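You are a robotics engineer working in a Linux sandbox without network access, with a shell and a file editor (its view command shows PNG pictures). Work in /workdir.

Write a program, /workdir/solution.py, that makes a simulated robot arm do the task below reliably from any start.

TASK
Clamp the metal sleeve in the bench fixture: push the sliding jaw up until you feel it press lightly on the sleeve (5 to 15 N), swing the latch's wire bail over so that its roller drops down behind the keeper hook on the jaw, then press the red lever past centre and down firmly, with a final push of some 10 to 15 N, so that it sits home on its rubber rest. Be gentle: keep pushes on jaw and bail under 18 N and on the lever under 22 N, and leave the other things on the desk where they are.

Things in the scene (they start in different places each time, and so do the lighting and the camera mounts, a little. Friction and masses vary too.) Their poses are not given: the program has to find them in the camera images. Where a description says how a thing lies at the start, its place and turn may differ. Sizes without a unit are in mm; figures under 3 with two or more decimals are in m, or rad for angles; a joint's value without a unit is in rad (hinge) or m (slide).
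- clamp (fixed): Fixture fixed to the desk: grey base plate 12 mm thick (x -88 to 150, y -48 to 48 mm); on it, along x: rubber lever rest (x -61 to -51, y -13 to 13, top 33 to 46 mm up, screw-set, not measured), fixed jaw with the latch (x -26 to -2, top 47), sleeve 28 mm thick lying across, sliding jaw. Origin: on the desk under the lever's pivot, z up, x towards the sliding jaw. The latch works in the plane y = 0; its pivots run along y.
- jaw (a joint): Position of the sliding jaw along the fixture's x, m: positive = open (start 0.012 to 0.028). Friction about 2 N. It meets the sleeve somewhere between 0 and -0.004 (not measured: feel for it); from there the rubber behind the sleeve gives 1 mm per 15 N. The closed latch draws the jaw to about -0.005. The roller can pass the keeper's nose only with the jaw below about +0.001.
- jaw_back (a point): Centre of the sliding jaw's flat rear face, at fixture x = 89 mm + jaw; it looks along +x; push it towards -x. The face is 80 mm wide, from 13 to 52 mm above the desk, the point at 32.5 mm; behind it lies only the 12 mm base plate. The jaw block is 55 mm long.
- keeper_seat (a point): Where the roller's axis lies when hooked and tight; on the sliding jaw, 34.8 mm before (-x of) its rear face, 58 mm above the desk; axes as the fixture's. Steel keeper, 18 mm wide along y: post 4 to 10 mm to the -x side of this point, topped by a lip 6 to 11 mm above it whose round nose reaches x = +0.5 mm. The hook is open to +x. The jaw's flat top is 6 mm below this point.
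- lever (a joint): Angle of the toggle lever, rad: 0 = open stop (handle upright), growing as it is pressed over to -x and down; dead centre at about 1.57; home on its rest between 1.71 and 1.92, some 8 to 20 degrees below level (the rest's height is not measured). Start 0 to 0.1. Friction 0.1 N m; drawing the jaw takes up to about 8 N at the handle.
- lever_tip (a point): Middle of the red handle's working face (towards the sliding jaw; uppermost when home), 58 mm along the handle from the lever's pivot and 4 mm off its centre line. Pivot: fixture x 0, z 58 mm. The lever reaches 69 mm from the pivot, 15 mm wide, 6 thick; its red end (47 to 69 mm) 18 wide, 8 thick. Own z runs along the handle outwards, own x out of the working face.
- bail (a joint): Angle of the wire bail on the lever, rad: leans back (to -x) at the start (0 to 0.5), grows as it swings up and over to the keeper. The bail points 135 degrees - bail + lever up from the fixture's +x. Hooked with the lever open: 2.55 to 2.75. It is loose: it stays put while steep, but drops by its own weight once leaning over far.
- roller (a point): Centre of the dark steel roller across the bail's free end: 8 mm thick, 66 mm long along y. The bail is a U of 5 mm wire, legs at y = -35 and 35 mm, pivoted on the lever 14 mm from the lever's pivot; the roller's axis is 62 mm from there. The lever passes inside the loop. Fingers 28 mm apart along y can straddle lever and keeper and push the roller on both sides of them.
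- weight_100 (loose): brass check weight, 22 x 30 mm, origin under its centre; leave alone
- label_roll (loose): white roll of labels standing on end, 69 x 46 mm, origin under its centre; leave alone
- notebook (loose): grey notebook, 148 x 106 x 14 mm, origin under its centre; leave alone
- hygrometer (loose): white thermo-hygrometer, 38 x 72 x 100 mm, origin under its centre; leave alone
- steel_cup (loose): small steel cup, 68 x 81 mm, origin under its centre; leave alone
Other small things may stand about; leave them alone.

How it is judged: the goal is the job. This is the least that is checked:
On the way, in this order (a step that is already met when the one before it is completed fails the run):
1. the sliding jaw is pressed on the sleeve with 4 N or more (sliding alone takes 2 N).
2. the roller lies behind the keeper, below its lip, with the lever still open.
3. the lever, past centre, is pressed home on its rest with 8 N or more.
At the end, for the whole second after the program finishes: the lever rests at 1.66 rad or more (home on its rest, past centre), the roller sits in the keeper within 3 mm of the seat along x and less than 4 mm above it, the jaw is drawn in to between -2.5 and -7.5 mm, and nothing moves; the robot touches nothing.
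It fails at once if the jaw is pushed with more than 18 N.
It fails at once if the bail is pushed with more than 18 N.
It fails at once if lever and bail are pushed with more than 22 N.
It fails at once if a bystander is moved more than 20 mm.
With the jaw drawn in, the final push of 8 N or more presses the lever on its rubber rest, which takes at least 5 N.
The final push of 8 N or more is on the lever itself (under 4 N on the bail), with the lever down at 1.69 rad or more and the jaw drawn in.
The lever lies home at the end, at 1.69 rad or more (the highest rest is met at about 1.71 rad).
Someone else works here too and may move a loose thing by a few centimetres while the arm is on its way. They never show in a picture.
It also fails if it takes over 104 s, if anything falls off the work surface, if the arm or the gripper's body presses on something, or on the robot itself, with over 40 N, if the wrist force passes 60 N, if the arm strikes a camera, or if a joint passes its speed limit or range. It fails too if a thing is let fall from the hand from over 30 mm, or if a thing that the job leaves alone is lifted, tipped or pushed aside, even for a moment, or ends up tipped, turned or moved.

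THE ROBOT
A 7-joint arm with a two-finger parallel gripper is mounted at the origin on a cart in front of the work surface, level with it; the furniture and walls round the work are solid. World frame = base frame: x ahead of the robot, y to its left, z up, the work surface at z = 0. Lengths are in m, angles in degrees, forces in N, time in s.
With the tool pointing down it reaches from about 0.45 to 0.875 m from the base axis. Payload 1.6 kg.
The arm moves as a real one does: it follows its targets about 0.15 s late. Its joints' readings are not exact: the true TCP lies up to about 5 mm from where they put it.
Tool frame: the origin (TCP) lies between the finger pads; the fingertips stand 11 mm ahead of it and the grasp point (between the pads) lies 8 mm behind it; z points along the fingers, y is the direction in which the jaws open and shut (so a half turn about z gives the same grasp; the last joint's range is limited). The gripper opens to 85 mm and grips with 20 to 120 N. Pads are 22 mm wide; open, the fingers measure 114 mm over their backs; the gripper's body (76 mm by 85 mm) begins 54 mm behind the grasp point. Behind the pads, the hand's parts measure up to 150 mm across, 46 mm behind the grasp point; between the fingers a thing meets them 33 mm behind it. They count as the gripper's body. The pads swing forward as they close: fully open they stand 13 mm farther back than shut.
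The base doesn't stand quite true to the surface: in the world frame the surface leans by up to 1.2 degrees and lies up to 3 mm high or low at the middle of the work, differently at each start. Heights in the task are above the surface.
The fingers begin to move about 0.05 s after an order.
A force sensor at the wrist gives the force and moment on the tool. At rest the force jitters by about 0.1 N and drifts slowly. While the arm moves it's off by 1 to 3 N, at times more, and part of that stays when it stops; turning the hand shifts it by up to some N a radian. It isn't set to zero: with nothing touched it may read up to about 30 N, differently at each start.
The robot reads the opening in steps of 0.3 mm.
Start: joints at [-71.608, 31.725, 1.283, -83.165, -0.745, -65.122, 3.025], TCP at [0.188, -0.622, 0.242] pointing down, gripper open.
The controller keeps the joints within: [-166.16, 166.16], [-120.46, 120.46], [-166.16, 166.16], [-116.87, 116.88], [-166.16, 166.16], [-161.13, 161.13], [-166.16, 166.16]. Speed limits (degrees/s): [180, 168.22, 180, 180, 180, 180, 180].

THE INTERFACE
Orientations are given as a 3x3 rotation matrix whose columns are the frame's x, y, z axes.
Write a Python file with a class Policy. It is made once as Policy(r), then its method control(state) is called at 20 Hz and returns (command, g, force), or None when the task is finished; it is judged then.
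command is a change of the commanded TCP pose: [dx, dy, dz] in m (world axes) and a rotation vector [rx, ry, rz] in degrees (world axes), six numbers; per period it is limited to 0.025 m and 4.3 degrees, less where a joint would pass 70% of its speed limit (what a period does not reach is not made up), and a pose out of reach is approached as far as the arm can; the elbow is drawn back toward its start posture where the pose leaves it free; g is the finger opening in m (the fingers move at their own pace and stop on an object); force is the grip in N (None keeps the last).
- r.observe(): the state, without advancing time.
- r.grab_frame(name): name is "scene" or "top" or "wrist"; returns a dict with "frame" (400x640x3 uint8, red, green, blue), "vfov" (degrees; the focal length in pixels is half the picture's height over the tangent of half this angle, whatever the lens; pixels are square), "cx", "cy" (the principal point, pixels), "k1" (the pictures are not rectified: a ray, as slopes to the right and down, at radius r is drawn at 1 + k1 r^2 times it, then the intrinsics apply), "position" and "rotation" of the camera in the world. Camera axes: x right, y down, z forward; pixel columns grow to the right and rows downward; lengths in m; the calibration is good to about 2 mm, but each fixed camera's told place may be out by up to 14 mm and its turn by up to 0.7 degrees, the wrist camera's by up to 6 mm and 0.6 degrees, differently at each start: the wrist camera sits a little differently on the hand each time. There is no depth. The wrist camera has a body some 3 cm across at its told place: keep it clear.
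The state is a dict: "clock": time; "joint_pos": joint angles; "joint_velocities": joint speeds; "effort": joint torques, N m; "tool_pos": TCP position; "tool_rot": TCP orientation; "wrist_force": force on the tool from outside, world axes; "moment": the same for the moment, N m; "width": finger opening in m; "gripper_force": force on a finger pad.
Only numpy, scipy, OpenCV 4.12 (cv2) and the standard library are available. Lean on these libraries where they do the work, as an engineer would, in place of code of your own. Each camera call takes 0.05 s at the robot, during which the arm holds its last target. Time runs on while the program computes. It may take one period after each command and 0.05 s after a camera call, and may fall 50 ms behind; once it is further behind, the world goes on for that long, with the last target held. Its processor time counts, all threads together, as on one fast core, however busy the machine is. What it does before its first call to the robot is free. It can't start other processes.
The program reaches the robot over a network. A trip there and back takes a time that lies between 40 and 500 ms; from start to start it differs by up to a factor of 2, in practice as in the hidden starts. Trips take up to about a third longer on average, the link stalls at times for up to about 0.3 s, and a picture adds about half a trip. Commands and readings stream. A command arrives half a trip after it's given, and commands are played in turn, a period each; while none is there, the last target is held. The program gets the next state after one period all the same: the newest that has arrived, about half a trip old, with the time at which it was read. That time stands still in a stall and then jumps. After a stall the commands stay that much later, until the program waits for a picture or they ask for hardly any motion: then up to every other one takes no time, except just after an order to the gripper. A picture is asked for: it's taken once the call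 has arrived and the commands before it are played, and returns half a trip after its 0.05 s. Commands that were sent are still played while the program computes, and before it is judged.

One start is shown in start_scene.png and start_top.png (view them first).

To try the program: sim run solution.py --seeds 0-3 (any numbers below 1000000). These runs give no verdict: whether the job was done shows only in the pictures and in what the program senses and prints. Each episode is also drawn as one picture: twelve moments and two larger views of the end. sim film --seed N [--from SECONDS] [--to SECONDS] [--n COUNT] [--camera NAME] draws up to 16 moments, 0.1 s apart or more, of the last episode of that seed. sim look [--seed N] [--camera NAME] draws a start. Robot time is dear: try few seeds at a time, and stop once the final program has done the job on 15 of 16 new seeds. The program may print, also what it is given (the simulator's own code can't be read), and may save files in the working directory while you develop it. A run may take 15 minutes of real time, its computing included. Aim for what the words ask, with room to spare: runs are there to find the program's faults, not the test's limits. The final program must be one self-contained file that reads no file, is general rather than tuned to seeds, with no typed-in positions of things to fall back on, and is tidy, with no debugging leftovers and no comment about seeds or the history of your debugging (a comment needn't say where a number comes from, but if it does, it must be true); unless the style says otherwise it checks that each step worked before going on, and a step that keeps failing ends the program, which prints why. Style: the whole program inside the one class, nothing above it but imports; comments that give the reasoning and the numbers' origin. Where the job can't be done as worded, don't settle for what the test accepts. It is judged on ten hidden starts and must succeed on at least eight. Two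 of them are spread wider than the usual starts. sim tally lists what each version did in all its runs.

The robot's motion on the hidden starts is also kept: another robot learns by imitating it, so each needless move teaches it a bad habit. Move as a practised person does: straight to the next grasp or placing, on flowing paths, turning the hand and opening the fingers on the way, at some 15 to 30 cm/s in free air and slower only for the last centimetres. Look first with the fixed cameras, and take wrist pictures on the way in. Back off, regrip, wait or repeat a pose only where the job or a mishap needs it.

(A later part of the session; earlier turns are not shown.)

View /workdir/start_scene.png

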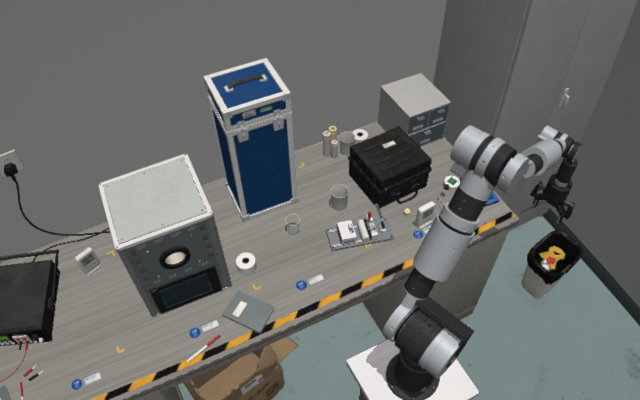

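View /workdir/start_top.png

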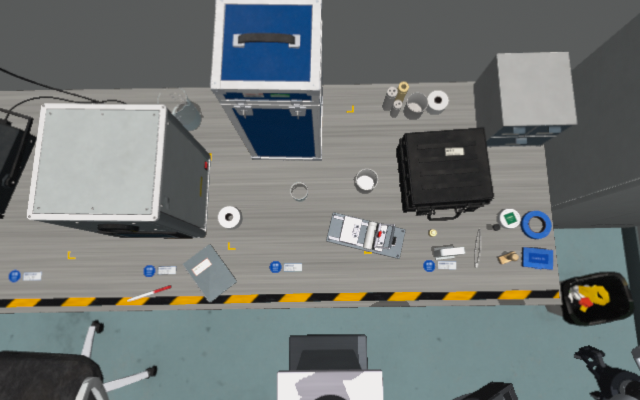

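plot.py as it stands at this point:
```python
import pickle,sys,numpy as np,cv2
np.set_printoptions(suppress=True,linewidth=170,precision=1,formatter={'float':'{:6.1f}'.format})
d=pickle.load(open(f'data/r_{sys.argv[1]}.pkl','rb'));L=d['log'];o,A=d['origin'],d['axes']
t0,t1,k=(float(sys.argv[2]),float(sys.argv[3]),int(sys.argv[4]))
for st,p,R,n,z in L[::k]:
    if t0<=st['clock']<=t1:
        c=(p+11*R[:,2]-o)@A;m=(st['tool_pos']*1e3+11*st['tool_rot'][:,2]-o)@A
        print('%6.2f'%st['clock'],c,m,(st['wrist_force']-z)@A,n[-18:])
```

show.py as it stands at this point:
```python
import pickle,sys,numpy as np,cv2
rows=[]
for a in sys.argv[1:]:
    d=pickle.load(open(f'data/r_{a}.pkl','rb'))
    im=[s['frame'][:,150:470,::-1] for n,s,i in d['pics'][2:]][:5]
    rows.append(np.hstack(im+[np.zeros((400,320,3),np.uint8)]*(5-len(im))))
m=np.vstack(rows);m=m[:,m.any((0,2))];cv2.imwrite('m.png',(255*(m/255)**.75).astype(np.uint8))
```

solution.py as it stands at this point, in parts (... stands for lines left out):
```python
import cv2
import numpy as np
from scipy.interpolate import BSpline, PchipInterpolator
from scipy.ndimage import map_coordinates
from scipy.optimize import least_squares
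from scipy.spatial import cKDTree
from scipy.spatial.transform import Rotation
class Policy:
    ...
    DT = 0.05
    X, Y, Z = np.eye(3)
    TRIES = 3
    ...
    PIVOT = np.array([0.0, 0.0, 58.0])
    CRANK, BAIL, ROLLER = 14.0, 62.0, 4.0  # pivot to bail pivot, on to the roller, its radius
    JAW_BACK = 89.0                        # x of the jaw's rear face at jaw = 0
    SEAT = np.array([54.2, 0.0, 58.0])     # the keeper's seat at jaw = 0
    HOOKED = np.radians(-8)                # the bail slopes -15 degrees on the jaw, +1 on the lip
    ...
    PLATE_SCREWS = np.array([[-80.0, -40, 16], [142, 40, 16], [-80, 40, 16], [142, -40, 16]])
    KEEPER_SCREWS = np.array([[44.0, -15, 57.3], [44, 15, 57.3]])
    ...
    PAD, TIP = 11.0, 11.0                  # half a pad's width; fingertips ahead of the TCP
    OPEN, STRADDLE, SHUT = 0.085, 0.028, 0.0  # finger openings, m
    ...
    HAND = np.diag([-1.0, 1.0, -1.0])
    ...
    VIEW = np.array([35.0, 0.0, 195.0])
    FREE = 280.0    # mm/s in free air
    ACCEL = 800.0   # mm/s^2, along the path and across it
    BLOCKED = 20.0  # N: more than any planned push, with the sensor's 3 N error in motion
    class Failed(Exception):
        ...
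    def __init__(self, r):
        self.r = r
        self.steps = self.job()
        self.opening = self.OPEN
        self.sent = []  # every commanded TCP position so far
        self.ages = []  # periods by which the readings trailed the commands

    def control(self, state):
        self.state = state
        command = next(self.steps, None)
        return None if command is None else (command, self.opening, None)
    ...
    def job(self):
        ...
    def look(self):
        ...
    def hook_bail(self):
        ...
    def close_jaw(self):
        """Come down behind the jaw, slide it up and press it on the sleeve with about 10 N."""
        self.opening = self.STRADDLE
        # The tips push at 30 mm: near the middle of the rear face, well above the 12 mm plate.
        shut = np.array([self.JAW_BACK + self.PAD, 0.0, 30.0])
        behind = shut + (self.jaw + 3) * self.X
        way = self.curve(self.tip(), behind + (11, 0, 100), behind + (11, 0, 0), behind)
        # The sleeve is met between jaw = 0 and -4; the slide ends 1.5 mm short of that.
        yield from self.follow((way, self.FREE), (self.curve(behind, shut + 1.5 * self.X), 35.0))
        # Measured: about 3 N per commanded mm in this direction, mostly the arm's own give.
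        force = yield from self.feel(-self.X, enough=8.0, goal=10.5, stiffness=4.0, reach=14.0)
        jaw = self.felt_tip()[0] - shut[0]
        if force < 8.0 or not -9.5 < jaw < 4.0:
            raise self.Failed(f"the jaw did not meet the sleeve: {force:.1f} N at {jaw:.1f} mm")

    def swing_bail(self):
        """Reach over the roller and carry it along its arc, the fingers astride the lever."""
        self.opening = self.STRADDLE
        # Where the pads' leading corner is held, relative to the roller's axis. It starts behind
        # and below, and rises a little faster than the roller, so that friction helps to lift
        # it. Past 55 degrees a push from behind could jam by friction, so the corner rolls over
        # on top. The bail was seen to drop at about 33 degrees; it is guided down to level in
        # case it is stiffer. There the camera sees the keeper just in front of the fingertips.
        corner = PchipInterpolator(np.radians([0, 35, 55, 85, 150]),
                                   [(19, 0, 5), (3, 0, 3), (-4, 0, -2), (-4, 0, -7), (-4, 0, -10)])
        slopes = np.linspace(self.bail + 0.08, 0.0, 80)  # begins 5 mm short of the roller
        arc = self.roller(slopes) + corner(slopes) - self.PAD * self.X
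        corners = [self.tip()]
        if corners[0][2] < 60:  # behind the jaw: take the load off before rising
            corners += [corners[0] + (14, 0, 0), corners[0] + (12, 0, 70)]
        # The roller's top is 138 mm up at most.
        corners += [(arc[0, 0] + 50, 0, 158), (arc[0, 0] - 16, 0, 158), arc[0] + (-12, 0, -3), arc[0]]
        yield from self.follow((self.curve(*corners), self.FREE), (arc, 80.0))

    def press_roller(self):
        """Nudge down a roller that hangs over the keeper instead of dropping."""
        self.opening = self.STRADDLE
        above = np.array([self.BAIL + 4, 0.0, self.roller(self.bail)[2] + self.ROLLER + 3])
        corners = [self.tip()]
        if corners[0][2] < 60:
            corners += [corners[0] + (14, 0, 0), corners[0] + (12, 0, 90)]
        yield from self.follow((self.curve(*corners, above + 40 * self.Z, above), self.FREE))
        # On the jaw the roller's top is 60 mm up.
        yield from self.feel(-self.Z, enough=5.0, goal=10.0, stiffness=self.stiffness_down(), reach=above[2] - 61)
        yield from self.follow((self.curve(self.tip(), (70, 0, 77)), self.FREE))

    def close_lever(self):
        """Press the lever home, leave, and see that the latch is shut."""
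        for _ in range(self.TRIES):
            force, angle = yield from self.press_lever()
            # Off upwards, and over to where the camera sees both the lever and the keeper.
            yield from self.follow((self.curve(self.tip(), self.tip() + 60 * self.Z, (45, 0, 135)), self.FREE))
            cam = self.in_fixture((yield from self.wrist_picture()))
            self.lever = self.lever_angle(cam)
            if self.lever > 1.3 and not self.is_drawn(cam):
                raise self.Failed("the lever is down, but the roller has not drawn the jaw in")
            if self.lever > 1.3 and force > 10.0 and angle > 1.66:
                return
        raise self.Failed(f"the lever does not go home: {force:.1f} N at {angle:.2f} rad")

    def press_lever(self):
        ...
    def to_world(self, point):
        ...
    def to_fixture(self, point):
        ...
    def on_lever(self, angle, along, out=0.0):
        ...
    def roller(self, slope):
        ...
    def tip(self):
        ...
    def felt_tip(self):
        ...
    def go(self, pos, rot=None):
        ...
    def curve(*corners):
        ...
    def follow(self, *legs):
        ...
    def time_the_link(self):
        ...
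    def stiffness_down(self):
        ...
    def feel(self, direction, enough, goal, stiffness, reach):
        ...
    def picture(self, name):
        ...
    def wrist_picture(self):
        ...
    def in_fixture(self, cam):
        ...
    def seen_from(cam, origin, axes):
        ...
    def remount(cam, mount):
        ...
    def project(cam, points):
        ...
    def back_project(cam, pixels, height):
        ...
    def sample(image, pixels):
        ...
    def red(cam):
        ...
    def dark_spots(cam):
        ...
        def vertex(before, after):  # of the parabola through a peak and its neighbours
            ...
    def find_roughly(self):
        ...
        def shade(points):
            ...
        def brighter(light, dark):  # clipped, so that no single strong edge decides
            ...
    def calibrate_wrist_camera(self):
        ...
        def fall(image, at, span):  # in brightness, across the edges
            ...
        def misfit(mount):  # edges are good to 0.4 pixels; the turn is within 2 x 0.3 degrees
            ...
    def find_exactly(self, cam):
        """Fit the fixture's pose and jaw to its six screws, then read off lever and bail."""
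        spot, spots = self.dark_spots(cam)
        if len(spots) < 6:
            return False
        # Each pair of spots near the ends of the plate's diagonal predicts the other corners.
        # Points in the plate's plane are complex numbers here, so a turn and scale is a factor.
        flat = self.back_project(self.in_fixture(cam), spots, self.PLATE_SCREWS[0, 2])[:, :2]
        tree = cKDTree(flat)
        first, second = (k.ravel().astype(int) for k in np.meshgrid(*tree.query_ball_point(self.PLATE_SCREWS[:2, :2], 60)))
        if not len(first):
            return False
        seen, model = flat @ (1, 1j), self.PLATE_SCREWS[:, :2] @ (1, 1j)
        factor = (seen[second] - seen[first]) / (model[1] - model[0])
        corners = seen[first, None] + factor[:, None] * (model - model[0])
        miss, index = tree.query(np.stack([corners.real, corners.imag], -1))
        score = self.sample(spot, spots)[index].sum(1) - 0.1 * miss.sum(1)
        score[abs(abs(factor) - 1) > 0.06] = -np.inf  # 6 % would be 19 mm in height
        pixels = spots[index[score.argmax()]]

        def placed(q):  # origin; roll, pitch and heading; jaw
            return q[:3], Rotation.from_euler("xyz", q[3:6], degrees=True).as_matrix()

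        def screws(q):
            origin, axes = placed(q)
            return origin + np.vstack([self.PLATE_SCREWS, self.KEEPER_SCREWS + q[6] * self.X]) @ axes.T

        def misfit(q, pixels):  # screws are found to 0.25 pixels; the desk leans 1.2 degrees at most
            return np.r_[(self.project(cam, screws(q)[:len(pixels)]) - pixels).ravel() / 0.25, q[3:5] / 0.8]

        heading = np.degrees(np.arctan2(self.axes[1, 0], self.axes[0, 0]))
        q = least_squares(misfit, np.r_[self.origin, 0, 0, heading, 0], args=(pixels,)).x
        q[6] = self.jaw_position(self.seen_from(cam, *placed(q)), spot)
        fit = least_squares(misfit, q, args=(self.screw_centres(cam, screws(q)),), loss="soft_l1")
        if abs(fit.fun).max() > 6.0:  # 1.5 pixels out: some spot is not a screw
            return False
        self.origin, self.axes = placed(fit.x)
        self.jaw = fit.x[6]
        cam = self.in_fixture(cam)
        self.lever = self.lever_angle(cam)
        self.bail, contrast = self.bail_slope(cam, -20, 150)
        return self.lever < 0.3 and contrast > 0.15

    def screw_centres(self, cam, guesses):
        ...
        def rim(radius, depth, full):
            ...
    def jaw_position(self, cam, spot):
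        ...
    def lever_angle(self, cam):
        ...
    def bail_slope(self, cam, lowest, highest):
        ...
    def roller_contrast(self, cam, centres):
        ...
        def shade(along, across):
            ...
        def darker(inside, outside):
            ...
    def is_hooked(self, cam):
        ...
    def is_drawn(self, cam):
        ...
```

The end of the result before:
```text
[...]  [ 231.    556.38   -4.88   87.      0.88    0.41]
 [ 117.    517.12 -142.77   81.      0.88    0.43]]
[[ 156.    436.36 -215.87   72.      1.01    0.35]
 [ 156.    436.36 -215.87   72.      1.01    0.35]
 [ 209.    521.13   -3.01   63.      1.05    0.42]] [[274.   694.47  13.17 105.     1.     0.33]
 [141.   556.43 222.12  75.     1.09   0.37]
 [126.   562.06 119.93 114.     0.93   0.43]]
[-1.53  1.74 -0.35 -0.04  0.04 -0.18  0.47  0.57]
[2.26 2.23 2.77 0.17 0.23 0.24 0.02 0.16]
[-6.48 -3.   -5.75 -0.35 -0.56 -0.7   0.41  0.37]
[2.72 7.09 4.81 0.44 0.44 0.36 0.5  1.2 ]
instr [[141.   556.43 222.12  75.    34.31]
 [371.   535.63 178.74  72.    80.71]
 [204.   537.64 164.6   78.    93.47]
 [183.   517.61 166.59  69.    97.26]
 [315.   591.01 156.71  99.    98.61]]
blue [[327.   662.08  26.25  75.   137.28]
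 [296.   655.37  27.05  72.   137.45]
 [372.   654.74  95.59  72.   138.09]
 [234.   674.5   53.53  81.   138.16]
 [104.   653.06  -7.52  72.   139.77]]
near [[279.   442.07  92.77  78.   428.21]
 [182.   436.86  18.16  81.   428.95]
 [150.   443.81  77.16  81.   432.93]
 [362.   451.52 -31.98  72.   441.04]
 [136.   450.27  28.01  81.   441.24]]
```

```bash
cd /workdir; python3 - <<'E'
s=open('solution.py').read()
def rep(a,b):
    global s
    assert s.count(a)==1,a
    s=s.replace(a,b)
rep('''{force:.1f} N at {jaw:.1f} mm")
''','''{force:.1f} N at {jaw:.1f} mm")
        print(f"The jaw presses on the sleeve: {force:.1f} N at {jaw:.1f} mm.")
''')
rep('''angle > 1.66:
''','''angle > 1.66:
                print(f"The lever is home: {force:.1f} N at {angle:.2f} rad.")
''')
rep('''        if force < 8.0 or not''','''        # The window is the sleeve's, widened by what camera and joint readings may be out.
        if force < 8.0 or not''')
rep('''            self.lever = self.lever_angle(cam)
            if self.lever > 1.3 and not''','''            # From above, the picture tells only that the lever stays down; its angle is by touch.
            self.lever = self.lever_angle(cam)
            if self.lever > 1.3 and not''')
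rep('''        corners = [self.tip()]
        if corners[0][2] < 60:  # behind the jaw: take the load off before rising
            corners += [corners[0] + (14, 0, 0), corners[0] + (12, 0, 70)]
        # The roller's top is 138 mm up at most.
        corners += [(arc[0, 0] + 50, 0, 158), (arc[0, 0] - 16, 0, 158), arc[0] + (-12, 0, -3), arc[0]]
        yield from self.follow((self.curve(*corners), self.FREE), (arc, 80.0))
''','''        # The roller's top is 138 mm up at most.
        way = self.curve(*self.departure(), (arc[0, 0] + 50, 0, 158), (arc[0, 0] - 16, 0, 158),
                         arc[0] + (-12, 0, -3), arc[0])
        yield from self.follow((way, self.FREE), (arc, 80.0))
''')
rep('''        corners = [self.tip()]
        if corners[0][2] < 60:
            corners += [corners[0] + (14, 0, 0), corners[0] + (12, 0, 90)]
        yield from self.follow((self.curve(*corners, above''','''        yield from self.follow((self.curve(*self.departure(), above''')
rep('''    def close_lever(self):''','''    def departure(self):
        """A path's first corners. Behind the jaw they take the load off before the hand rises."""
        tip = self.tip()
        return [tip, tip + (14, 0, 0), tip + (12, 0, 70)] if tip[2] < 52 else [tip]

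    def close_lever(self):''')
rep('''        first, second = (k.ravel().astype(int) for k in np.meshgrid(*tree.query_ball_point(self.PLATE_SCREWS[:2, :2], 60)))
''','''        near = tree.query_ball_point(self.PLATE_SCREWS[:2, :2], 60)  # twice the top camera's error
        first, second = (k.ravel().astype(int) for k in np.meshgrid(*near))
''')
rep('''        self.ages = []  # periods by which the readings trailed the commands
''','''        self.ages = []  # periods by which the readings trailed the commands
        self.state = self.pos = self.rot = None   # newest reading; the TCP's target
        self.zero = self.mount = None             # force sensor's zero; wrist camera's correction
        self.origin = self.axes = None            # the fixture's pose in the world
        self.jaw = self.lever = self.bail = None  # its joints, as last seen
''')
open('solution.py','w').write(s)
E
sed -n 1,300p solution.py; sim run solution.py --seeds 1000-1003
```

```text
import cv2
import numpy as np
from scipy.interpolate import BSpline, PchipInterpolator
from scipy.ndimage import map_coordinates
from scipy.optimize import least_squares
from scipy.spatial import cKDTree
from scipy.spatial.transform import Rotation


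class Policy:
    """Clamps the sleeve: pushes the jaw up, swings the bail over, presses the lever home.

    Nothing is grasped: all three are pushes with the fingertips. The top camera finds the
    fixture roughly, one wrist picture on the way in finds it exactly, and the two presses end
    by feel. The steps are generators that yield one command per period.

    Units are mm, N, s and rad. Paths are those of the point midway between the fingertips, in
    the fixture's frame. The bail's angle is its slope: up from the fixture's +x.
    """

    DT = 0.05
    X, Y, Z = np.eye(3)
    TRIES = 3

    # The fixture, from the task's description.
    PIVOT = np.array([0.0, 0.0, 58.0])
    CRANK, BAIL, ROLLER = 14.0, 62.0, 4.0  # pivot to bail pivot, on to the roller, its radius
    JAW_BACK = 89.0                        # x of the jaw's rear face at jaw = 0
    SEAT = np.array([54.2, 0.0, 58.0])     # the keeper's seat at jaw = 0
    HOOKED = np.radians(-8)                # the bail slopes -15 degrees on the jaw, +1 on the lip
    # Screw sockets, triangulated from wrist pictures. They show as dark spots in light and in
    # shadow alike. The first two on the plate are a diagonal; the keeper's are for jaw = 0.
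    PLATE_SCREWS = np.array([[-80.0, -40, 16], [142, 40, 16], [-80, 40, 16], [142, -40, 16]])
    KEEPER_SCREWS = np.array([[44.0, -15, 57.3], [44, 15, 57.3]])

    # The hand, from the task's description.
    PAD, TIP = 11.0, 11.0                  # half a pad's width; fingertips ahead of the TCP
    OPEN, STRADDLE, SHUT = 0.085, 0.028, 0.0  # finger openings, m
    # Its turn in the fixture's frame: down, fingers side by side along y, camera on the lever's side.
    HAND = np.diag([-1.0, 1.0, -1.0])
    # From here the wrist camera sees the whole plate, and the bail hides none of its screws.
    VIEW = np.array([35.0, 0.0, 195.0])

    FREE = 280.0    # mm/s in free air
    ACCEL = 800.0   # mm/s^2, along the path and across it
    BLOCKED = 20.0  # N: more than any planned push, with the sensor's 3 N error in motion

    class Failed(Exception):
        """A step that cannot be done; the message says why."""

    def __init__(self, r):
        self.r = r
        self.steps = self.job()
        self.opening = self.OPEN
        self.sent = []  # every commanded TCP position so far
        self.ages = []  # periods by which the readings trailed the commands
        self.state = self.pos = self.rot = None   # newest reading; the TCP's target
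        self.zero = self.mount = None             # force sensor's zero; wrist camera's correction
        self.origin = self.axes = None            # the fixture's pose in the world
        self.jaw = self.lever = self.bail = None  # its joints, as last seen

    def control(self, state):
        self.state = state
        command = next(self.steps, None)
        return None if command is None else (command, self.opening, None)

    # ------------------------------------------------------------------ the job

    def job(self):
        self.pos, self.rot = 1e3 * self.state["tool_pos"], self.state["tool_rot"]
        try:
            self.find_roughly()
            self.calibrate_wrist_camera()
            yield from self.look()
            yield from self.hook_bail()
            yield from self.close_lever()
            print("Done: the sleeve is clamped.")
        except self.Failed as why:
            print("Stopped:", why)
            # If the hand presses on something, it goes back the way it came in the last second.
            if np.linalg.norm(self.state["wrist_force"] - self.zero) > 4.0:
                for pos in self.sent[:-21:-1]:
                    yield self.go(pos)

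    def look(self):
        """Go to the viewpoint over the fixture and measure the fixture and its joints."""
        # The way bows outwards: a chord would cut inside the arm's least reach.
        start, end = self.to_world(self.tip()), self.to_world(self.VIEW)
        middle = (start + end) / 2
        middle[:2] *= (np.hypot(*start[:2]) + np.hypot(*end[:2])) / 2 / np.hypot(*middle[:2])
        middle[2] = max(start[2], end[2])
        self.opening = self.OPEN
        yield from self.follow((self.curve(self.tip(), self.to_fixture(middle), self.VIEW), self.FREE))
        # If a landmark is missed, a step aside changes the hand's shadow and what is hidden.
        for aside in (0, 20, -20):
            if aside:
                yield from self.follow((self.curve(self.tip(), self.VIEW + (10, aside, 15)), self.FREE))
            if self.find_exactly((yield from self.wrist_picture())):
                return
        raise self.Failed("the wrist camera does not find the fixture's screws, lever and roller")

    def hook_bail(self):
        """Close the jaw and bring the roller down behind the keeper; redo what did not work."""
        for _ in range(self.TRIES):
            if self.jaw > 1.0:  # the roller passes the keeper's nose only below +1 mm
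                yield from self.close_jaw()
            if self.bail > np.radians(25):
                yield from self.swing_bail()
            else:
                yield from self.press_roller()
            if self.is_hooked((yield from self.wrist_picture())):
                return
            yield from self.look()  # from higher up, with the fingers out of the way
            if self.jaw <= 1.0 and self.bail < self.HOOKED:
                return
        raise self.Failed("the roller does not get down behind the keeper")

    def close_jaw(self):
        """Come down behind the jaw, slide it up and press it on the sleeve with about 10 N."""
        self.opening = self.STRADDLE
        # The tips push at 30 mm: near the middle of the rear face, well above the 12 mm plate.
        shut = np.array([self.JAW_BACK + self.PAD, 0.0, 30.0])
        behind = shut + (self.jaw + 3) * self.X
        way = self.curve(self.tip(), behind + (11, 0, 100), behind + (11, 0, 0), behind)
        # The sleeve is met between jaw = 0 and -4; the slide ends 1.5 mm short of that.
        yield from self.follow((way, self.FREE), (self.curve(behind, shut + 1.5 * self.X), 35.0))
        # Measured: about 3 N per commanded mm in this direction, mostly the arm's own give.
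        force = yield from self.feel(-self.X, enough=8.0, goal=10.5, stiffness=4.0, reach=14.0)
        jaw = self.felt_tip()[0] - shut[0]
        # The window is the sleeve's, widened by what camera and joint readings may be out.
        if force < 8.0 or not -9.5 < jaw < 4.0:
            raise self.Failed(f"the jaw did not meet the sleeve: {force:.1f} N at {jaw:.1f} mm")
        print(f"The jaw presses on the sleeve: {force:.1f} N at {jaw:.1f} mm.")

    def swing_bail(self):
        """Reach over the roller and carry it along its arc, the fingers astride the lever."""
        self.opening = self.STRADDLE
        # Where the pads' leading corner is held, relative to the roller's axis. It starts behind
        # and below, and rises a little faster than the roller, so that friction helps to lift
        # it. Past 55 degrees a push from behind could jam by friction, so the corner rolls over
        # on top. The bail was seen to drop at about 33 degrees; it is guided down to level in
        # case it is stiffer. There the camera sees the keeper just in front of the fingertips.
        corner = PchipInterpolator(np.radians([0, 35, 55, 85, 150]),
                                   [(19, 0, 5), (3, 0, 3), (-4, 0, -2), (-4, 0, -7), (-4, 0, -10)])
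        slopes = np.linspace(self.bail + 0.08, 0.0, 80)  # begins 5 mm short of the roller
        arc = self.roller(slopes) + corner(slopes) - self.PAD * self.X
        # The roller's top is 138 mm up at most.
        way = self.curve(*self.departure(), (arc[0, 0] + 50, 0, 158), (arc[0, 0] - 16, 0, 158),
                         arc[0] + (-12, 0, -3), arc[0])
        yield from self.follow((way, self.FREE), (arc, 80.0))

    def press_roller(self):
        """Nudge down a roller that hangs over the keeper instead of dropping."""
        self.opening = self.STRADDLE
        above = np.array([self.BAIL + 4, 0.0, self.roller(self.bail)[2] + self.ROLLER + 3])
        yield from self.follow((self.curve(*self.departure(), above + 40 * self.Z, above), self.FREE))
        # On the jaw the roller's top is 60 mm up.
        yield from self.feel(-self.Z, enough=5.0, goal=10.0, stiffness=self.stiffness_down(), reach=above[2] - 61)
        yield from self.follow((self.curve(self.tip(), (70, 0, 77)), self.FREE))

    def departure(self):
        """A path's first corners. Behind the jaw they take the load off before the hand rises."""
        tip = self.tip()
        return [tip, tip + (14, 0, 0), tip + (12, 0, 70)] if tip[2] < 52 else [tip]

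    def close_lever(self):
        """Press the lever home, leave, and see that the latch is shut."""
        for _ in range(self.TRIES):
            force, angle = yield from self.press_lever()
            # Off upwards, and over to where the camera sees both the lever and the keeper.
            yield from self.follow((self.curve(self.tip(), self.tip() + 60 * self.Z, (45, 0, 135)), self.FREE))
            cam = self.in_fixture((yield from self.wrist_picture()))
            # From above, the picture tells only that the lever stays down; its angle is by touch.
            self.lever = self.lever_angle(cam)
            if self.lever > 1.3 and not self.is_drawn(cam):
                raise self.Failed("the lever is down, but the roller has not drawn the jaw in")
            if self.lever > 1.3 and force > 10.0 and angle > 1.66:
                print(f"The lever is home: {force:.1f} N at {angle:.2f} rad.")
                return
        raise self.Failed(f"the lever does not go home: {force:.1f} N at {angle:.2f} rad")

    def press_lever(self):
        """Take the lever over centre and press it on its rest; returns the force and its angle."""
        self.opening = self.SHUT
        # The pads' leading corner stays 60 mm along the working face, so that nothing slides
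        # while the load builds. Towards centre it moves out, because beyond centre the trailing
        # corner takes over and should land on the red end too, over the rest (x = -52).
        angles = np.linspace(min(self.lever, 1.3) - 0.08, np.pi / 2, 80)
        arc = self.on_lever(angles, np.interp(angles, [0.9, np.pi / 2], [60, 71]), 4.0) + self.PAD * self.X
        # On the highest rest (1.71 rad) the face there is 54.7 mm up, on the lowest 43.4 mm.
        above = np.array([-52 - self.PAD, 0.0, 56.0])
        way = self.curve(self.tip(), arc[0] + (35, 0, 3), arc[0])
        yield from self.follow((way, self.FREE), (arc, 55.0), (self.curve(arc[-1], above), 30.0))
        force = yield from self.feel(-self.Z, enough=11.0, goal=13.5, stiffness=self.stiffness_down(), reach=18.0)
        x, _, z = self.felt_tip() + self.PAD * self.X - self.PIVOT
        return force, np.arctan2(-x, z) + np.arcsin(4.0 / np.hypot(x, z))

    # ------------------------------------------------------------------ the fixture's geometry

    def to_world(self, point):
        return self.origin + np.asarray(point) @ self.axes.T

    def to_fixture(self, point):
        return (point - self.origin) @ self.axes

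    def on_lever(self, angle, along, out=0.0):
        """The point `along` the handle from the pivot and `out` towards its working face."""
        sin, cos = np.sin(angle), np.cos(angle)
        return self.PIVOT + np.stack([out * cos - along * sin, 0 * sin, along * cos + out * sin], -1)

    def roller(self, slope):
        spoke = np.stack([np.cos(slope), 0 * slope, np.sin(slope)], -1)
        return self.on_lever(self.lever, self.CRANK) + self.BAIL * spoke

    # ------------------------------------------------------------------ motion and touch

    def tip(self):
        """Where the fingertips were last sent."""
        return self.to_fixture(self.pos + self.TIP * self.rot[:, 2])

    def felt_tip(self):
        """Where the joint readings put the fingertips."""
        return self.to_fixture(1e3 * self.state["tool_pos"] + self.TIP * self.state["tool_rot"][:, 2])

    def go(self, pos, rot=None):
        """The command that moves the TCP's target to a world pose."""
        rot = self.rot if rot is None else rot
        turn = Rotation.from_matrix(rot @ self.rot.T).as_rotvec(degrees=True)
        command = np.r_[(pos - self.pos) / 1e3, turn]
        self.pos, self.rot = pos, rot
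        self.sent.append(pos)
        return command

    @staticmethod
    def curve(*corners):
        """A smooth path from the first corner to the last that rounds off those between."""
        degree = min(3, len(corners) - 1)
        knots = np.r_[[0] * degree, np.linspace(0, 1, len(corners) - degree + 1), [1] * degree]
        return BSpline(knots, np.array(corners, float), degree)(np.linspace(0, 1, 120))

    def follow(self, *legs):
        """Run through legs (points, top speed) without a stop, squaring the hand on the way."""
        path = np.vstack([points[:-1] for points, _ in legs] + [legs[-1][0][-1]])
        top = np.concatenate([np.full(len(points) - 1, speed) for points, speed in legs])
        step = np.diff(path, axis=0)
        ds = np.maximum(np.linalg.norm(step, axis=1), 1e-6)
        s = np.r_[0, np.cumsum(ds)]
        # Squared speeds: limited in bends (the arm's lag rounds off a slight kink taken at
        # 30 mm/s), then by what can be gained from the start and shed before the end.
        bend = np.linalg.norm(np.diff(step / ds[:, None], axis=0), axis=1) / ds[1:]
        v2 = np.r_[0, np.minimum(top[1:] ** 2, np.maximum(self.ACCEL / (bend + 1e-9), 30.0 ** 2)), 0]
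        gain = 2 * self.ACCEL * s
        v2 = np.minimum.accumulate(v2 - gain) + gain
        v2 = np.minimum.accumulate((v2 + gain)[::-1])[::-1] - gain
        v = np.sqrt(np.maximum(v2, 1e-6))
        t = np.r_[0, np.cumsum(2 * ds / (v[1:] + v[:-1]))]

        rot = self.rot
        turn = Rotation.from_matrix(self.axes @ self.HAND @ rot.T).as_rotvec()
        # A short path is stretched until the hand turns at 50 degrees/s on average (86 allowed).
        periods = int(np.ceil(max(t[-1], np.linalg.norm(turn) / np.radians(50)) / self.DT))
        for now in np.linspace(0, t[-1], periods + 1)[1:]:
            if np.linalg.norm(self.state["wrist_force"] - self.zero) > self.BLOCKED:
                raise self.Failed(f"something is in the way at {self.felt_tip().round()} mm on the fixture")
            self.time_the_link()
            tip = self.to_world([np.interp(now, t, coordinate) for coordinate in path.T])
            turned = Rotation.from_rotvec(turn * np.interp(now, t, s) / s[-1]).as_matrix() @ rot
            yield self.go(tip - self.TIP * turned[:, 2], turned)

    def time_the_link(self):
        """While moving fast, note how many periods ago the position now read was commanded."""
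        past = np.array(self.sent[:-31:-1])
        if len(past) > 10:
            age = np.linalg.norm(past - 1e3 * self.state["tool_pos"], axis=1).argmin()
            if age and np.linalg.norm(past[age] - past[age - 1]) > 5.0:
                self.ages.append(age + 1)

    def stiffness_down(self):
        """N per commanded mm, pressing down: measured 12 at 460 mm from the base, 6.5 at 690 mm."""
        return 6000.0 / np.hypot(*self.pos[:2])

    def feel(self, direction, enough, goal, stiffness, reach):
        """Creep along `direction` until it resists with `enough` N, or for `reach` mm; returns the force.

        A reading shows the effect of a command given several periods earlier (link and lag).
        So the travel that has not shown yet is never more than would add the missing force at
        `stiffness` N/mm, taken on the high side: the force closes on `goal` from below.
        """
        way, start = self.axes @ direction, self.pos
        # A stall makes the commands late only until a creep like this one, so the low ages count.
        delay = round(np.percentile(self.ages, 10))
        travel, forces, clock = [0.0] * delay, [], None
        while True:
            if self.state["clock"] != clock:  # in a stall there is no news, so no advance
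                clock = self.state["clock"]
                forces.append((self.zero - self.state["wrist_force"]) @ way)
                shown = travel[-delay]
                # The first readings still belong to the move that led here.
                felt = len(forces) > delay
                if felt and (min(forces[-2:]) > enough or shown >= reach):
seed 1000: ran (17.22 s, 0.12 s of it while the program computed)
  peaks (forces smoothed over 0.04 s; joint_speed as a share of its limit): {'wrist_N': 13.89, 'joint_speed': 0.23}
  printed:
    The jaw presses on the sleeve: 8.6 N at -2.4 mm.
    The lever is home: 13.3 N at 1.76 rad.
    Done: the sleeve is clamped.
seed 1001: ran (22.12 s, 0.08 s of it while the program computed)
  peaks (forces smoothed over 0.04 s; joint_speed as a share of its limit): {'wrist_N': 21.59, 'joint_speed': 0.44}
  printed:
    The jaw presses on the sleeve: 8.4 N at -5.4 mm.
    Stopped: something is in the way at [-63.  -0.  44.] mm on the fixture
seed 1002: ran (17.36 s, 0.09 s of it while the program computed)
  peaks (forces smoothed over 0.04 s; joint_speed as a share of its limit): {'wrist_N': 12.37, 'joint_speed': 0.23}
  printed:
    The jaw presses on the sleeve: 8.4 N at -3.7 mm.
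    The lever is home: 12.1 N at 1.73 rad.
    Done: the sleeve is clamped.
seed 1003: ran (20.06 s, 0.07 s of it while the program computed)
  peaks (forces smoothed over 0.04 s; joint_speed as a share of its limit): {'wrist_N': 13.84, 'joint_speed': 0.19}
  printed:
    The jaw presses on the sleeve: 9.2 N at -1.4 mm.
    The lever is home: 12.9 N at 1.89 rad.
    Done: the sleeve is clamped.
seed 1000 drawn, picture: /workdir/pics/film_26_1000.png
seed 1001 drawn, picture: /workdir/pics/film_26_1001.png
seed 1002 drawn, picture: /workdir/pics/film_26_1002.png
seed 1003 drawn, picture: /workdir/pics/film_26_1003.png
4 run
```

```bash
cd /workdir; cat solution.py devtail.py > dev.py; sim run dev.py --seeds 1001; python3 plot.py 15 17.5 23 1
```

```text
seed 1001: ran (22.22 s, 0.07 s of it while the program computed)
  peaks (forces smoothed over 0.04 s; joint_speed as a share of its limit): {'wrist_N': 15.97, 'joint_speed': 0.44}
  printed:
    exact True [ 462.1 -131.6   -2. ] moved [-2. 12. -2.] [  0.9  -0.8 106.2] mount [-4.3 -0.3 -1.4  0.2 -0.1  0. ]
      jaw 24.0 lever 0.03 bail 123 0.3
      feel 8.5 N tip [94.4  0.1 30. ] cmd [92.1 -0.  30. ] t 5.4-7.4 delay 7.0
    The jaw presses on the sleeve: 8.5 N at -5.6 mm.
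      hooked False jaw 11.5 slope -15.5 contrast 0.30
    exact True [ 462.2 -131.6   -2.3] moved [ 0.  0. -0.] [  1.   -0.9 106.1] mount [-4.3 -0.3 -1.4  0.2 -0.1  0. ]
      jaw -3.7 lever 0.03 bail -16 0.3
      feel 14.4 N tip [-63.1  -0.1  43.7] cmd [-63.   -0.   42.7] t 15.2-19.5 delay 7.0
      lever angle 1.91
      drawn jaw -7.0 roller dx 0.0 0.3 lever 1.97
    The lever is home: 14.4 N at 1.91 rad.
    Done: the sleeve is clamped.
    log 15 j4 min -117 j7 max 67
seed 1001 drawn, picture: /workdir/pics/film_27_1001.png
1 run
 17.54 [ -63.0   -0.0   48.3] [ -63.0    0.0   49.5] [   0.1   -0.0    0.0] ss_lever/feel/feel
 17.59 [ -63.0   -0.0   48.2] [ -63.0    0.0   49.3] [   0.1    0.1    0.0] ss_lever/feel/feel
 17.64 [ -63.0    0.0   48.0] [ -63.0    0.0   49.1] [   0.2   -0.2    0.2] ss_lever/feel/feel
 17.69 [ -63.0    0.0   47.8] [ -63.0    0.1   49.0] [   0.1    0.2    0.0] ss_lever/feel/feel
 17.74 [ -63.0   -0.0   47.7] [ -63.0    0.1   48.8] [   0.2    0.1   -0.1] ss_lever/feel/feel
 17.79 [ -63.0   -0.0   47.5] [ -63.0    0.1   48.6] [   0.1   -0.3    0.3] ss_lever/feel/feel
 17.84 [ -63.0   -0.0   47.4] [ -63.0    0.1   48.5] [   0.1   -0.3   -0.1] ss_lever/feel/feel
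 17.89 [ -63.0    0.0   47.2] [ -63.0    0.1   48.3] [   0.2    0.0    0.0] ss_lever/feel/feel
 17.94 [ -63.0    0.0   47.0] [ -63.0    0.1   48.1] [   0.2    0.0    0.2] ss_lever/feel/feel
 17.99 [ -63.0   -0.0   46.9] [ -63.0    0.1   48.0] [   0.2   -0.1    0.1] ss_lever/feel/feel
 18.04 [ -63.0   -0.0   46.7] [ -63.0    0.1   47.8] [   0.2   -0.2    0.1] ss_lever/feel/feel
 18.09 [ -63.0   -0.0   46.5] [ -63.0    0.1   47.7] [   0.2    0.1   -0.0] ss_lever/feel/feel
 18.14 [ -63.0    0.0   46.4] [ -63.0    0.1   47.5] [   0.3   -0.1   -0.0] ss_lever/feel/feel
 18.19 [ -63.0    0.0   46.2] [ -63.0    0.1   47.3] [   0.1   -0.1    0.0] ss_lever/feel/feel
 18.24 [ -63.0    0.0   46.0] [ -63.0    0.0   47.2] [   0.2    0.1    0.0] ss_lever/feel/feel
 18.29 [ -63.0   -0.0   45.9] [ -63.0    0.0   47.0] [  -0.1    0.1   -0.0] ss_lever/feel/feel
 18.34 [ -63.0   -0.0   45.7] [ -63.0    0.1   46.8] [   0.2   -0.3    0.0] ss_lever/feel/feel
 18.39 [ -63.0   -0.0   45.5] [ -63.0    0.0   46.7] [   0.3    0.1    0.1] ss_lever/feel/feel
 18.44 [ -63.0    0.0   45.4] [ -63.0    0.0   46.5] [   0.1   -0.2   -0.1] ss_lever/feel/feel
 18.49 [ -63.0    0.0   45.2] [ -63.0    0.0   46.3] [   0.3   -0.2    0.1] ss_lever/feel/feel
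 18.54 [ -63.0    0.0   45.0] [ -63.0    0.0   46.2] [  -0.0   -0.4   -0.0] ss_lever/feel/feel
 18.59 [ -63.0   -0.0   44.9] [ -63.0    0.0   46.0] [   0.2   -0.3   -0.4] ss_lever/feel/feel
 18.64 [ -63.0   -0.0   44.7] [ -63.0    0.0   45.9] [   0.1   -0.2   -0.1] ss_lever/feel/feel
 18.69 [ -63.0    0.0   44.5] [ -63.0    0.0   45.7] [   0.1   -0.2   -0.0] ss_lever/feel/feel
 18.74 [ -63.0    0.0   44.4] [ -63.0    0.0   45.6] [   0.2    0.1   -0.2] ss_lever/feel/feel
 18.79 [ -63.0   -0.0   44.2] [ -63.0    0.0   45.4] [  -0.1   -0.0   -0.0] ss_lever/feel/feel
 18.84 [ -63.0   -0.0   44.0] [ -63.0    0.0   45.3] [   0.4   -0.1    0.1] ss_lever/feel/feel
 18.89 [ -63.0    0.0   43.9] [ -63.0    0.0   45.1] [   0.1   -0.2   -0.1] ss_lever/feel/feel
 18.94 [ -63.0    0.0   43.7] [ -63.0    0.0   45.0] [   0.1   -0.3   -0.2] ss_lever/feel/feel
 18.99 [ -63.0   -0.0   43.5] [ -63.0   -0.0   44.8] [   0.4   -0.3   -0.1] ss_lever/feel/feel
 19.04 [ -63.0   -0.0   43.4] [ -63.0   -0.0   44.7] [   0.2    0.1   -0.5] ss_lever/feel/feel
 19.09 [ -63.0    0.0   43.2] [ -63.0   -0.0   44.5] [   0.3   -0.0   -0.3] ss_lever/feel/feel
 19.14 [ -63.0    0.0   43.0] [ -63.0   -0.0   44.4] [   0.1   -0.3   -0.2] ss_lever/feel/feel
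 19.19 [ -63.0    0.0   42.9] [ -63.0   -0.0   44.2] [   0.2   -0.1    0.0] ss_lever/feel/feel
 19.24 [ -63.0   -0.0   42.7] [ -63.0   -0.1   44.1] [   0.4   -0.3    0.3] ss_lever/feel/feel
 19.29 [ -63.0   -0.0   42.7] [ -63.1   -0.1   44.0] [   0.8    0.2    2.3] ss_lever/feel/feel
 19.34 [ -63.0   -0.0   42.7] [ -63.1   -0.1   43.9] [   1.2    0.4    4.7] ss_lever/feel/feel
 19.39 [ -63.0   -0.0   42.7] [ -63.1   -0.1   43.9] [   1.5    0.7    7.4] ss_lever/feel/feel
 19.44 [ -63.0   -0.0   42.7] [ -63.1   -0.1   43.8] [   2.3    0.9    9.9] ss_lever/feel/feel
 19.49 [ -63.0   -0.0   42.7] [ -63.1   -0.1   43.7] [   2.5    1.0   12.1] ss_lever/feel/feel
 19.54 [ -63.0   -0.0   43.7] [ -63.1   -0.1   43.7] [   2.8    1.1   14.4] close_lever/follow
 19.59 [ -62.9   -0.0   46.7] [ -63.1   -0.1   43.6] [   3.2    1.5   16.0] close_lever/follow
 19.64 [ -62.4   -0.0   51.6] [ -63.1   -0.1   43.7] [   3.0    1.3   15.6] close_lever/follow
 19.69 [ -61.0   -0.0   58.4] [ -63.1   -0.1   43.7] [   3.3    1.6   15.6] close_lever/follow
 19.74 [ -58.2    0.0   66.9] [ -63.1   -0.1   43.7] [   3.1    1.5   15.5] close_lever/follow
 19.79 [ -53.1    0.0   76.5] [ -63.1   -0.1   43.8] [   2.7    1.0   11.6] close_lever/follow
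 19.84 [ -45.6    0.0   86.4] [ -63.1   -0.1   44.1] [   0.9   -0.0    0.1] close_lever/follow
 19.89 [ -35.8   -0.0   95.9] [ -63.1    0.1   45.3] [  -0.3   -0.1   -0.8] close_lever/follow
 19.94 [ -24.7   -0.0  104.3] [ -62.0    0.9   48.0] [  -0.2   -0.6   -0.9] close_lever/follow
 19.99 [ -12.8   -0.0  111.6] [ -60.5    1.7   53.0] [  -0.3   -0.0   -0.8] close_lever/follow
 20.04 [  -0.4   -0.0  118.0] [ -58.6    1.9   60.2] [  -0.2    0.5   -0.8] close_lever/follow
 20.09 [  11.3    0.0  123.2] [ -55.5    1.2   69.3] [  -0.8   -0.4    0.9] close_lever/follow
 20.14 [  21.5    0.0  127.2] [ -50.4    0.3   79.3] [  -1.7   -0.6    0.6] close_lever/follow
 20.19 [  29.9   -0.0  130.2] [ -42.7   -0.3   89.0] [  -1.2   -0.7   -0.0] close_lever/follow
 20.24 [  36.5   -0.0  132.4] [ -33.1   -0.6   98.1] [  -0.9    0.0   -0.1] close_lever/follow
 20.29 [  41.2    0.0  133.8] [ -22.2   -0.9  106.4] [   0.4   -0.4    0.2] close_lever/follow
 20.34 [  43.7   -0.0  134.6] [ -10.5   -1.2  113.7] [  -0.3   -0.0   -0.7] close_lever/follow
 20.39 [  45.0    0.0  135.0] [   1.1   -1.4  119.8] [   0.6   -0.5    0.1] close_lever/follow
 20.44 [  45.0    0.0  135.0] [  12.0   -1.6  124.9] [   0.4   -0.2   -0.9] ever/wrist_picture
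 20.49 [  45.0    0.0  135.0] [  21.5   -1.7  128.9] [   1.0   -0.0    0.4] ever/wrist_picture
 20.54 [  45.0    0.0  135.0] [  29.5   -1.7  131.9] [   0.5    0.8   -0.3] ever/wrist_picture
 20.59 [  45.0    0.0  135.0] [  35.6   -1.7  134.0] [   0.8    0.2    0.5]
```

```bash
cd /workdir; python3 - <<'E'
import pickle,numpy as np,cv2
for k in range(1,16):
    L=pickle.load(open(f'data/r_{k}.pkl','rb'))['log'];S=np.array([l[1] for l in L]);s=''
    T=np.array([l[0]['clock'] for l in L])
    for i in range(12,len(L)):
        past=S[:i][:-31:-1];a=np.linalg.norm(past-1e3*L[i][0]['tool_pos'],axis=1).argmin()
        d=T[i]-T[i-1]
        s+='_' if d==0 else '>' if d>.07 else ('%x'%min(a+1,15) if a and np.linalg.norm(past[a]-past[a-1])>1.5 else '.')
    print(k,s)
E
python3 show.py 15 9 13; cp m.png w.png; sim film --seed 1001 --from 18.6 --to 20 --n 4 >/dev/null
```

View /workdir/w.png

```text
1 6666666666666666666666666666666666666666666666666666>...5666666>....6666666>........666666
2 666666666666666666666666666666666666666666666666666666677777>234566667>345666666666666666666666777777777777....................................67766666666777777777777666777766666666666666666666666666666666666666666>....66f66fff667666667776666666666666677777776666666677...............................................77766666666666
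3 7777777777777777777777777777777777777777777777777777777>785677777777777777777777788888877777............................77777777777777777777777788887777777777777777777777777777777777777>23456.77777777777777777777777777777777777777777777777..............................................................................77777777777777
4 666666666666666666666666666666666666666666>345666666666666666666666777776666666666.................................66666666666666666666666666666666666666666666666666666666666666>.....666666666666666666666666666666666666666666666666........................................................................666666666666666>2345.6666666666666666666.............................................666666666
5 77777777777777777777777777777777777777777777777777>34567777778_>7789999999999999999a999..............23456.777777777777777777777777777777777777777777777777777777778_>777888>23456.7fff77777777777777777777777777777777777777777777................................................................................................77777777777777>......e777777777777777777...................................................6.77777777
6 6666666666666666666666666666666666666666666666666667>345666666666666666666666677777777666.....................................666666666666666666666666666666666666666666666666666666666666666>...5.66666666666666666666666666666666666666666666666........................................................................................666666666666666>2345.66666666666666666677.....................................................234..666666666
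7 66666666666666666666666666666666666666666666666666666666>785666666666666666666666676666666...............................66666666666666666666666666666666666666666666666666666666666666>2345.6fffff66655566666666666666666666666666666666666............................................................................666666666666666>..4556666666666666666666.....................................................5.666666666
8 6666666666666666666666666666666666666666666666>7856666666666666666666666666666555555............................6655556666666666666666666666666555555666666666>234555555666666>....6666665ff666666666666666663456666555.>234555556666>....66666666666666566666666666666666666666666666666666.......66.555ff55556666666>....c5555556666666666666666.............................................................................................666666666666666
9 7777777777777777777777777777777777777777777777777777777777777777778>34567777777777777777777788838567777777777777777777788887777787777777777777777777777777777777777>.....7777777777777>34567787777___>789aaaaaabaabbbbbbbbbb..........................23456777777777777777777.............................................................................................................................................................................................................8>234567777777777777778777777777777787788888888877777777...............................................................77777777777777
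10 6666666666666666666666666666666666666666666666666666666666666666>3456666666666666666666666667777666666666......................66666666666666666666666666666666666666666666666666666666666666>...5.666666666666666666666666666666666777766666666666.......................................666666666666666
11 66666666666666666666666666666666666>345666666666666666666666677666666...........................66666666666666666666666666666666666666666666666666666666666666666666666>.....666fff66666666666666666666666666666666666666666..................................666666666666666
12 77777777777777777777777777777777777777777777777>34567777777777777777777777777776767676777........_>........................777777777777777777777777888877777777777777777777778787887777777>..456.7ff7ff777767777777777777777777_>7788888888888888..................__>.........................................77777778778888
13 aaaaaaaaaaaaaaaaaaaaaaaaaaaaaaaaaaaaaaaaaaaaaaaaaaa>34567666666666666666666666766666666666555..........................................................666666666666666666666666666666666666666666666666666666666666666>234..6fffff66656566666666666666666666666666666666666........................................................................................................................................23455666666666666666
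14 777777777777777777777777777777777777777777777777>3456777777777777777777777888888877............................7777777777777777777777777777887777777777777777777777777777777777777777>......777777777777777777777777777777777777777777777777..........................................................6.77777777777777
15 77777777777777777777777777____>89abbbbbbb>3456776666677777777777777777777777777777..........................................777777777777777777777777777777777777777777777777777777777777777>.....77776777777777>2...6777777777777777777777777777777777777777777777777777..........................................................................................5..77777777777777
```

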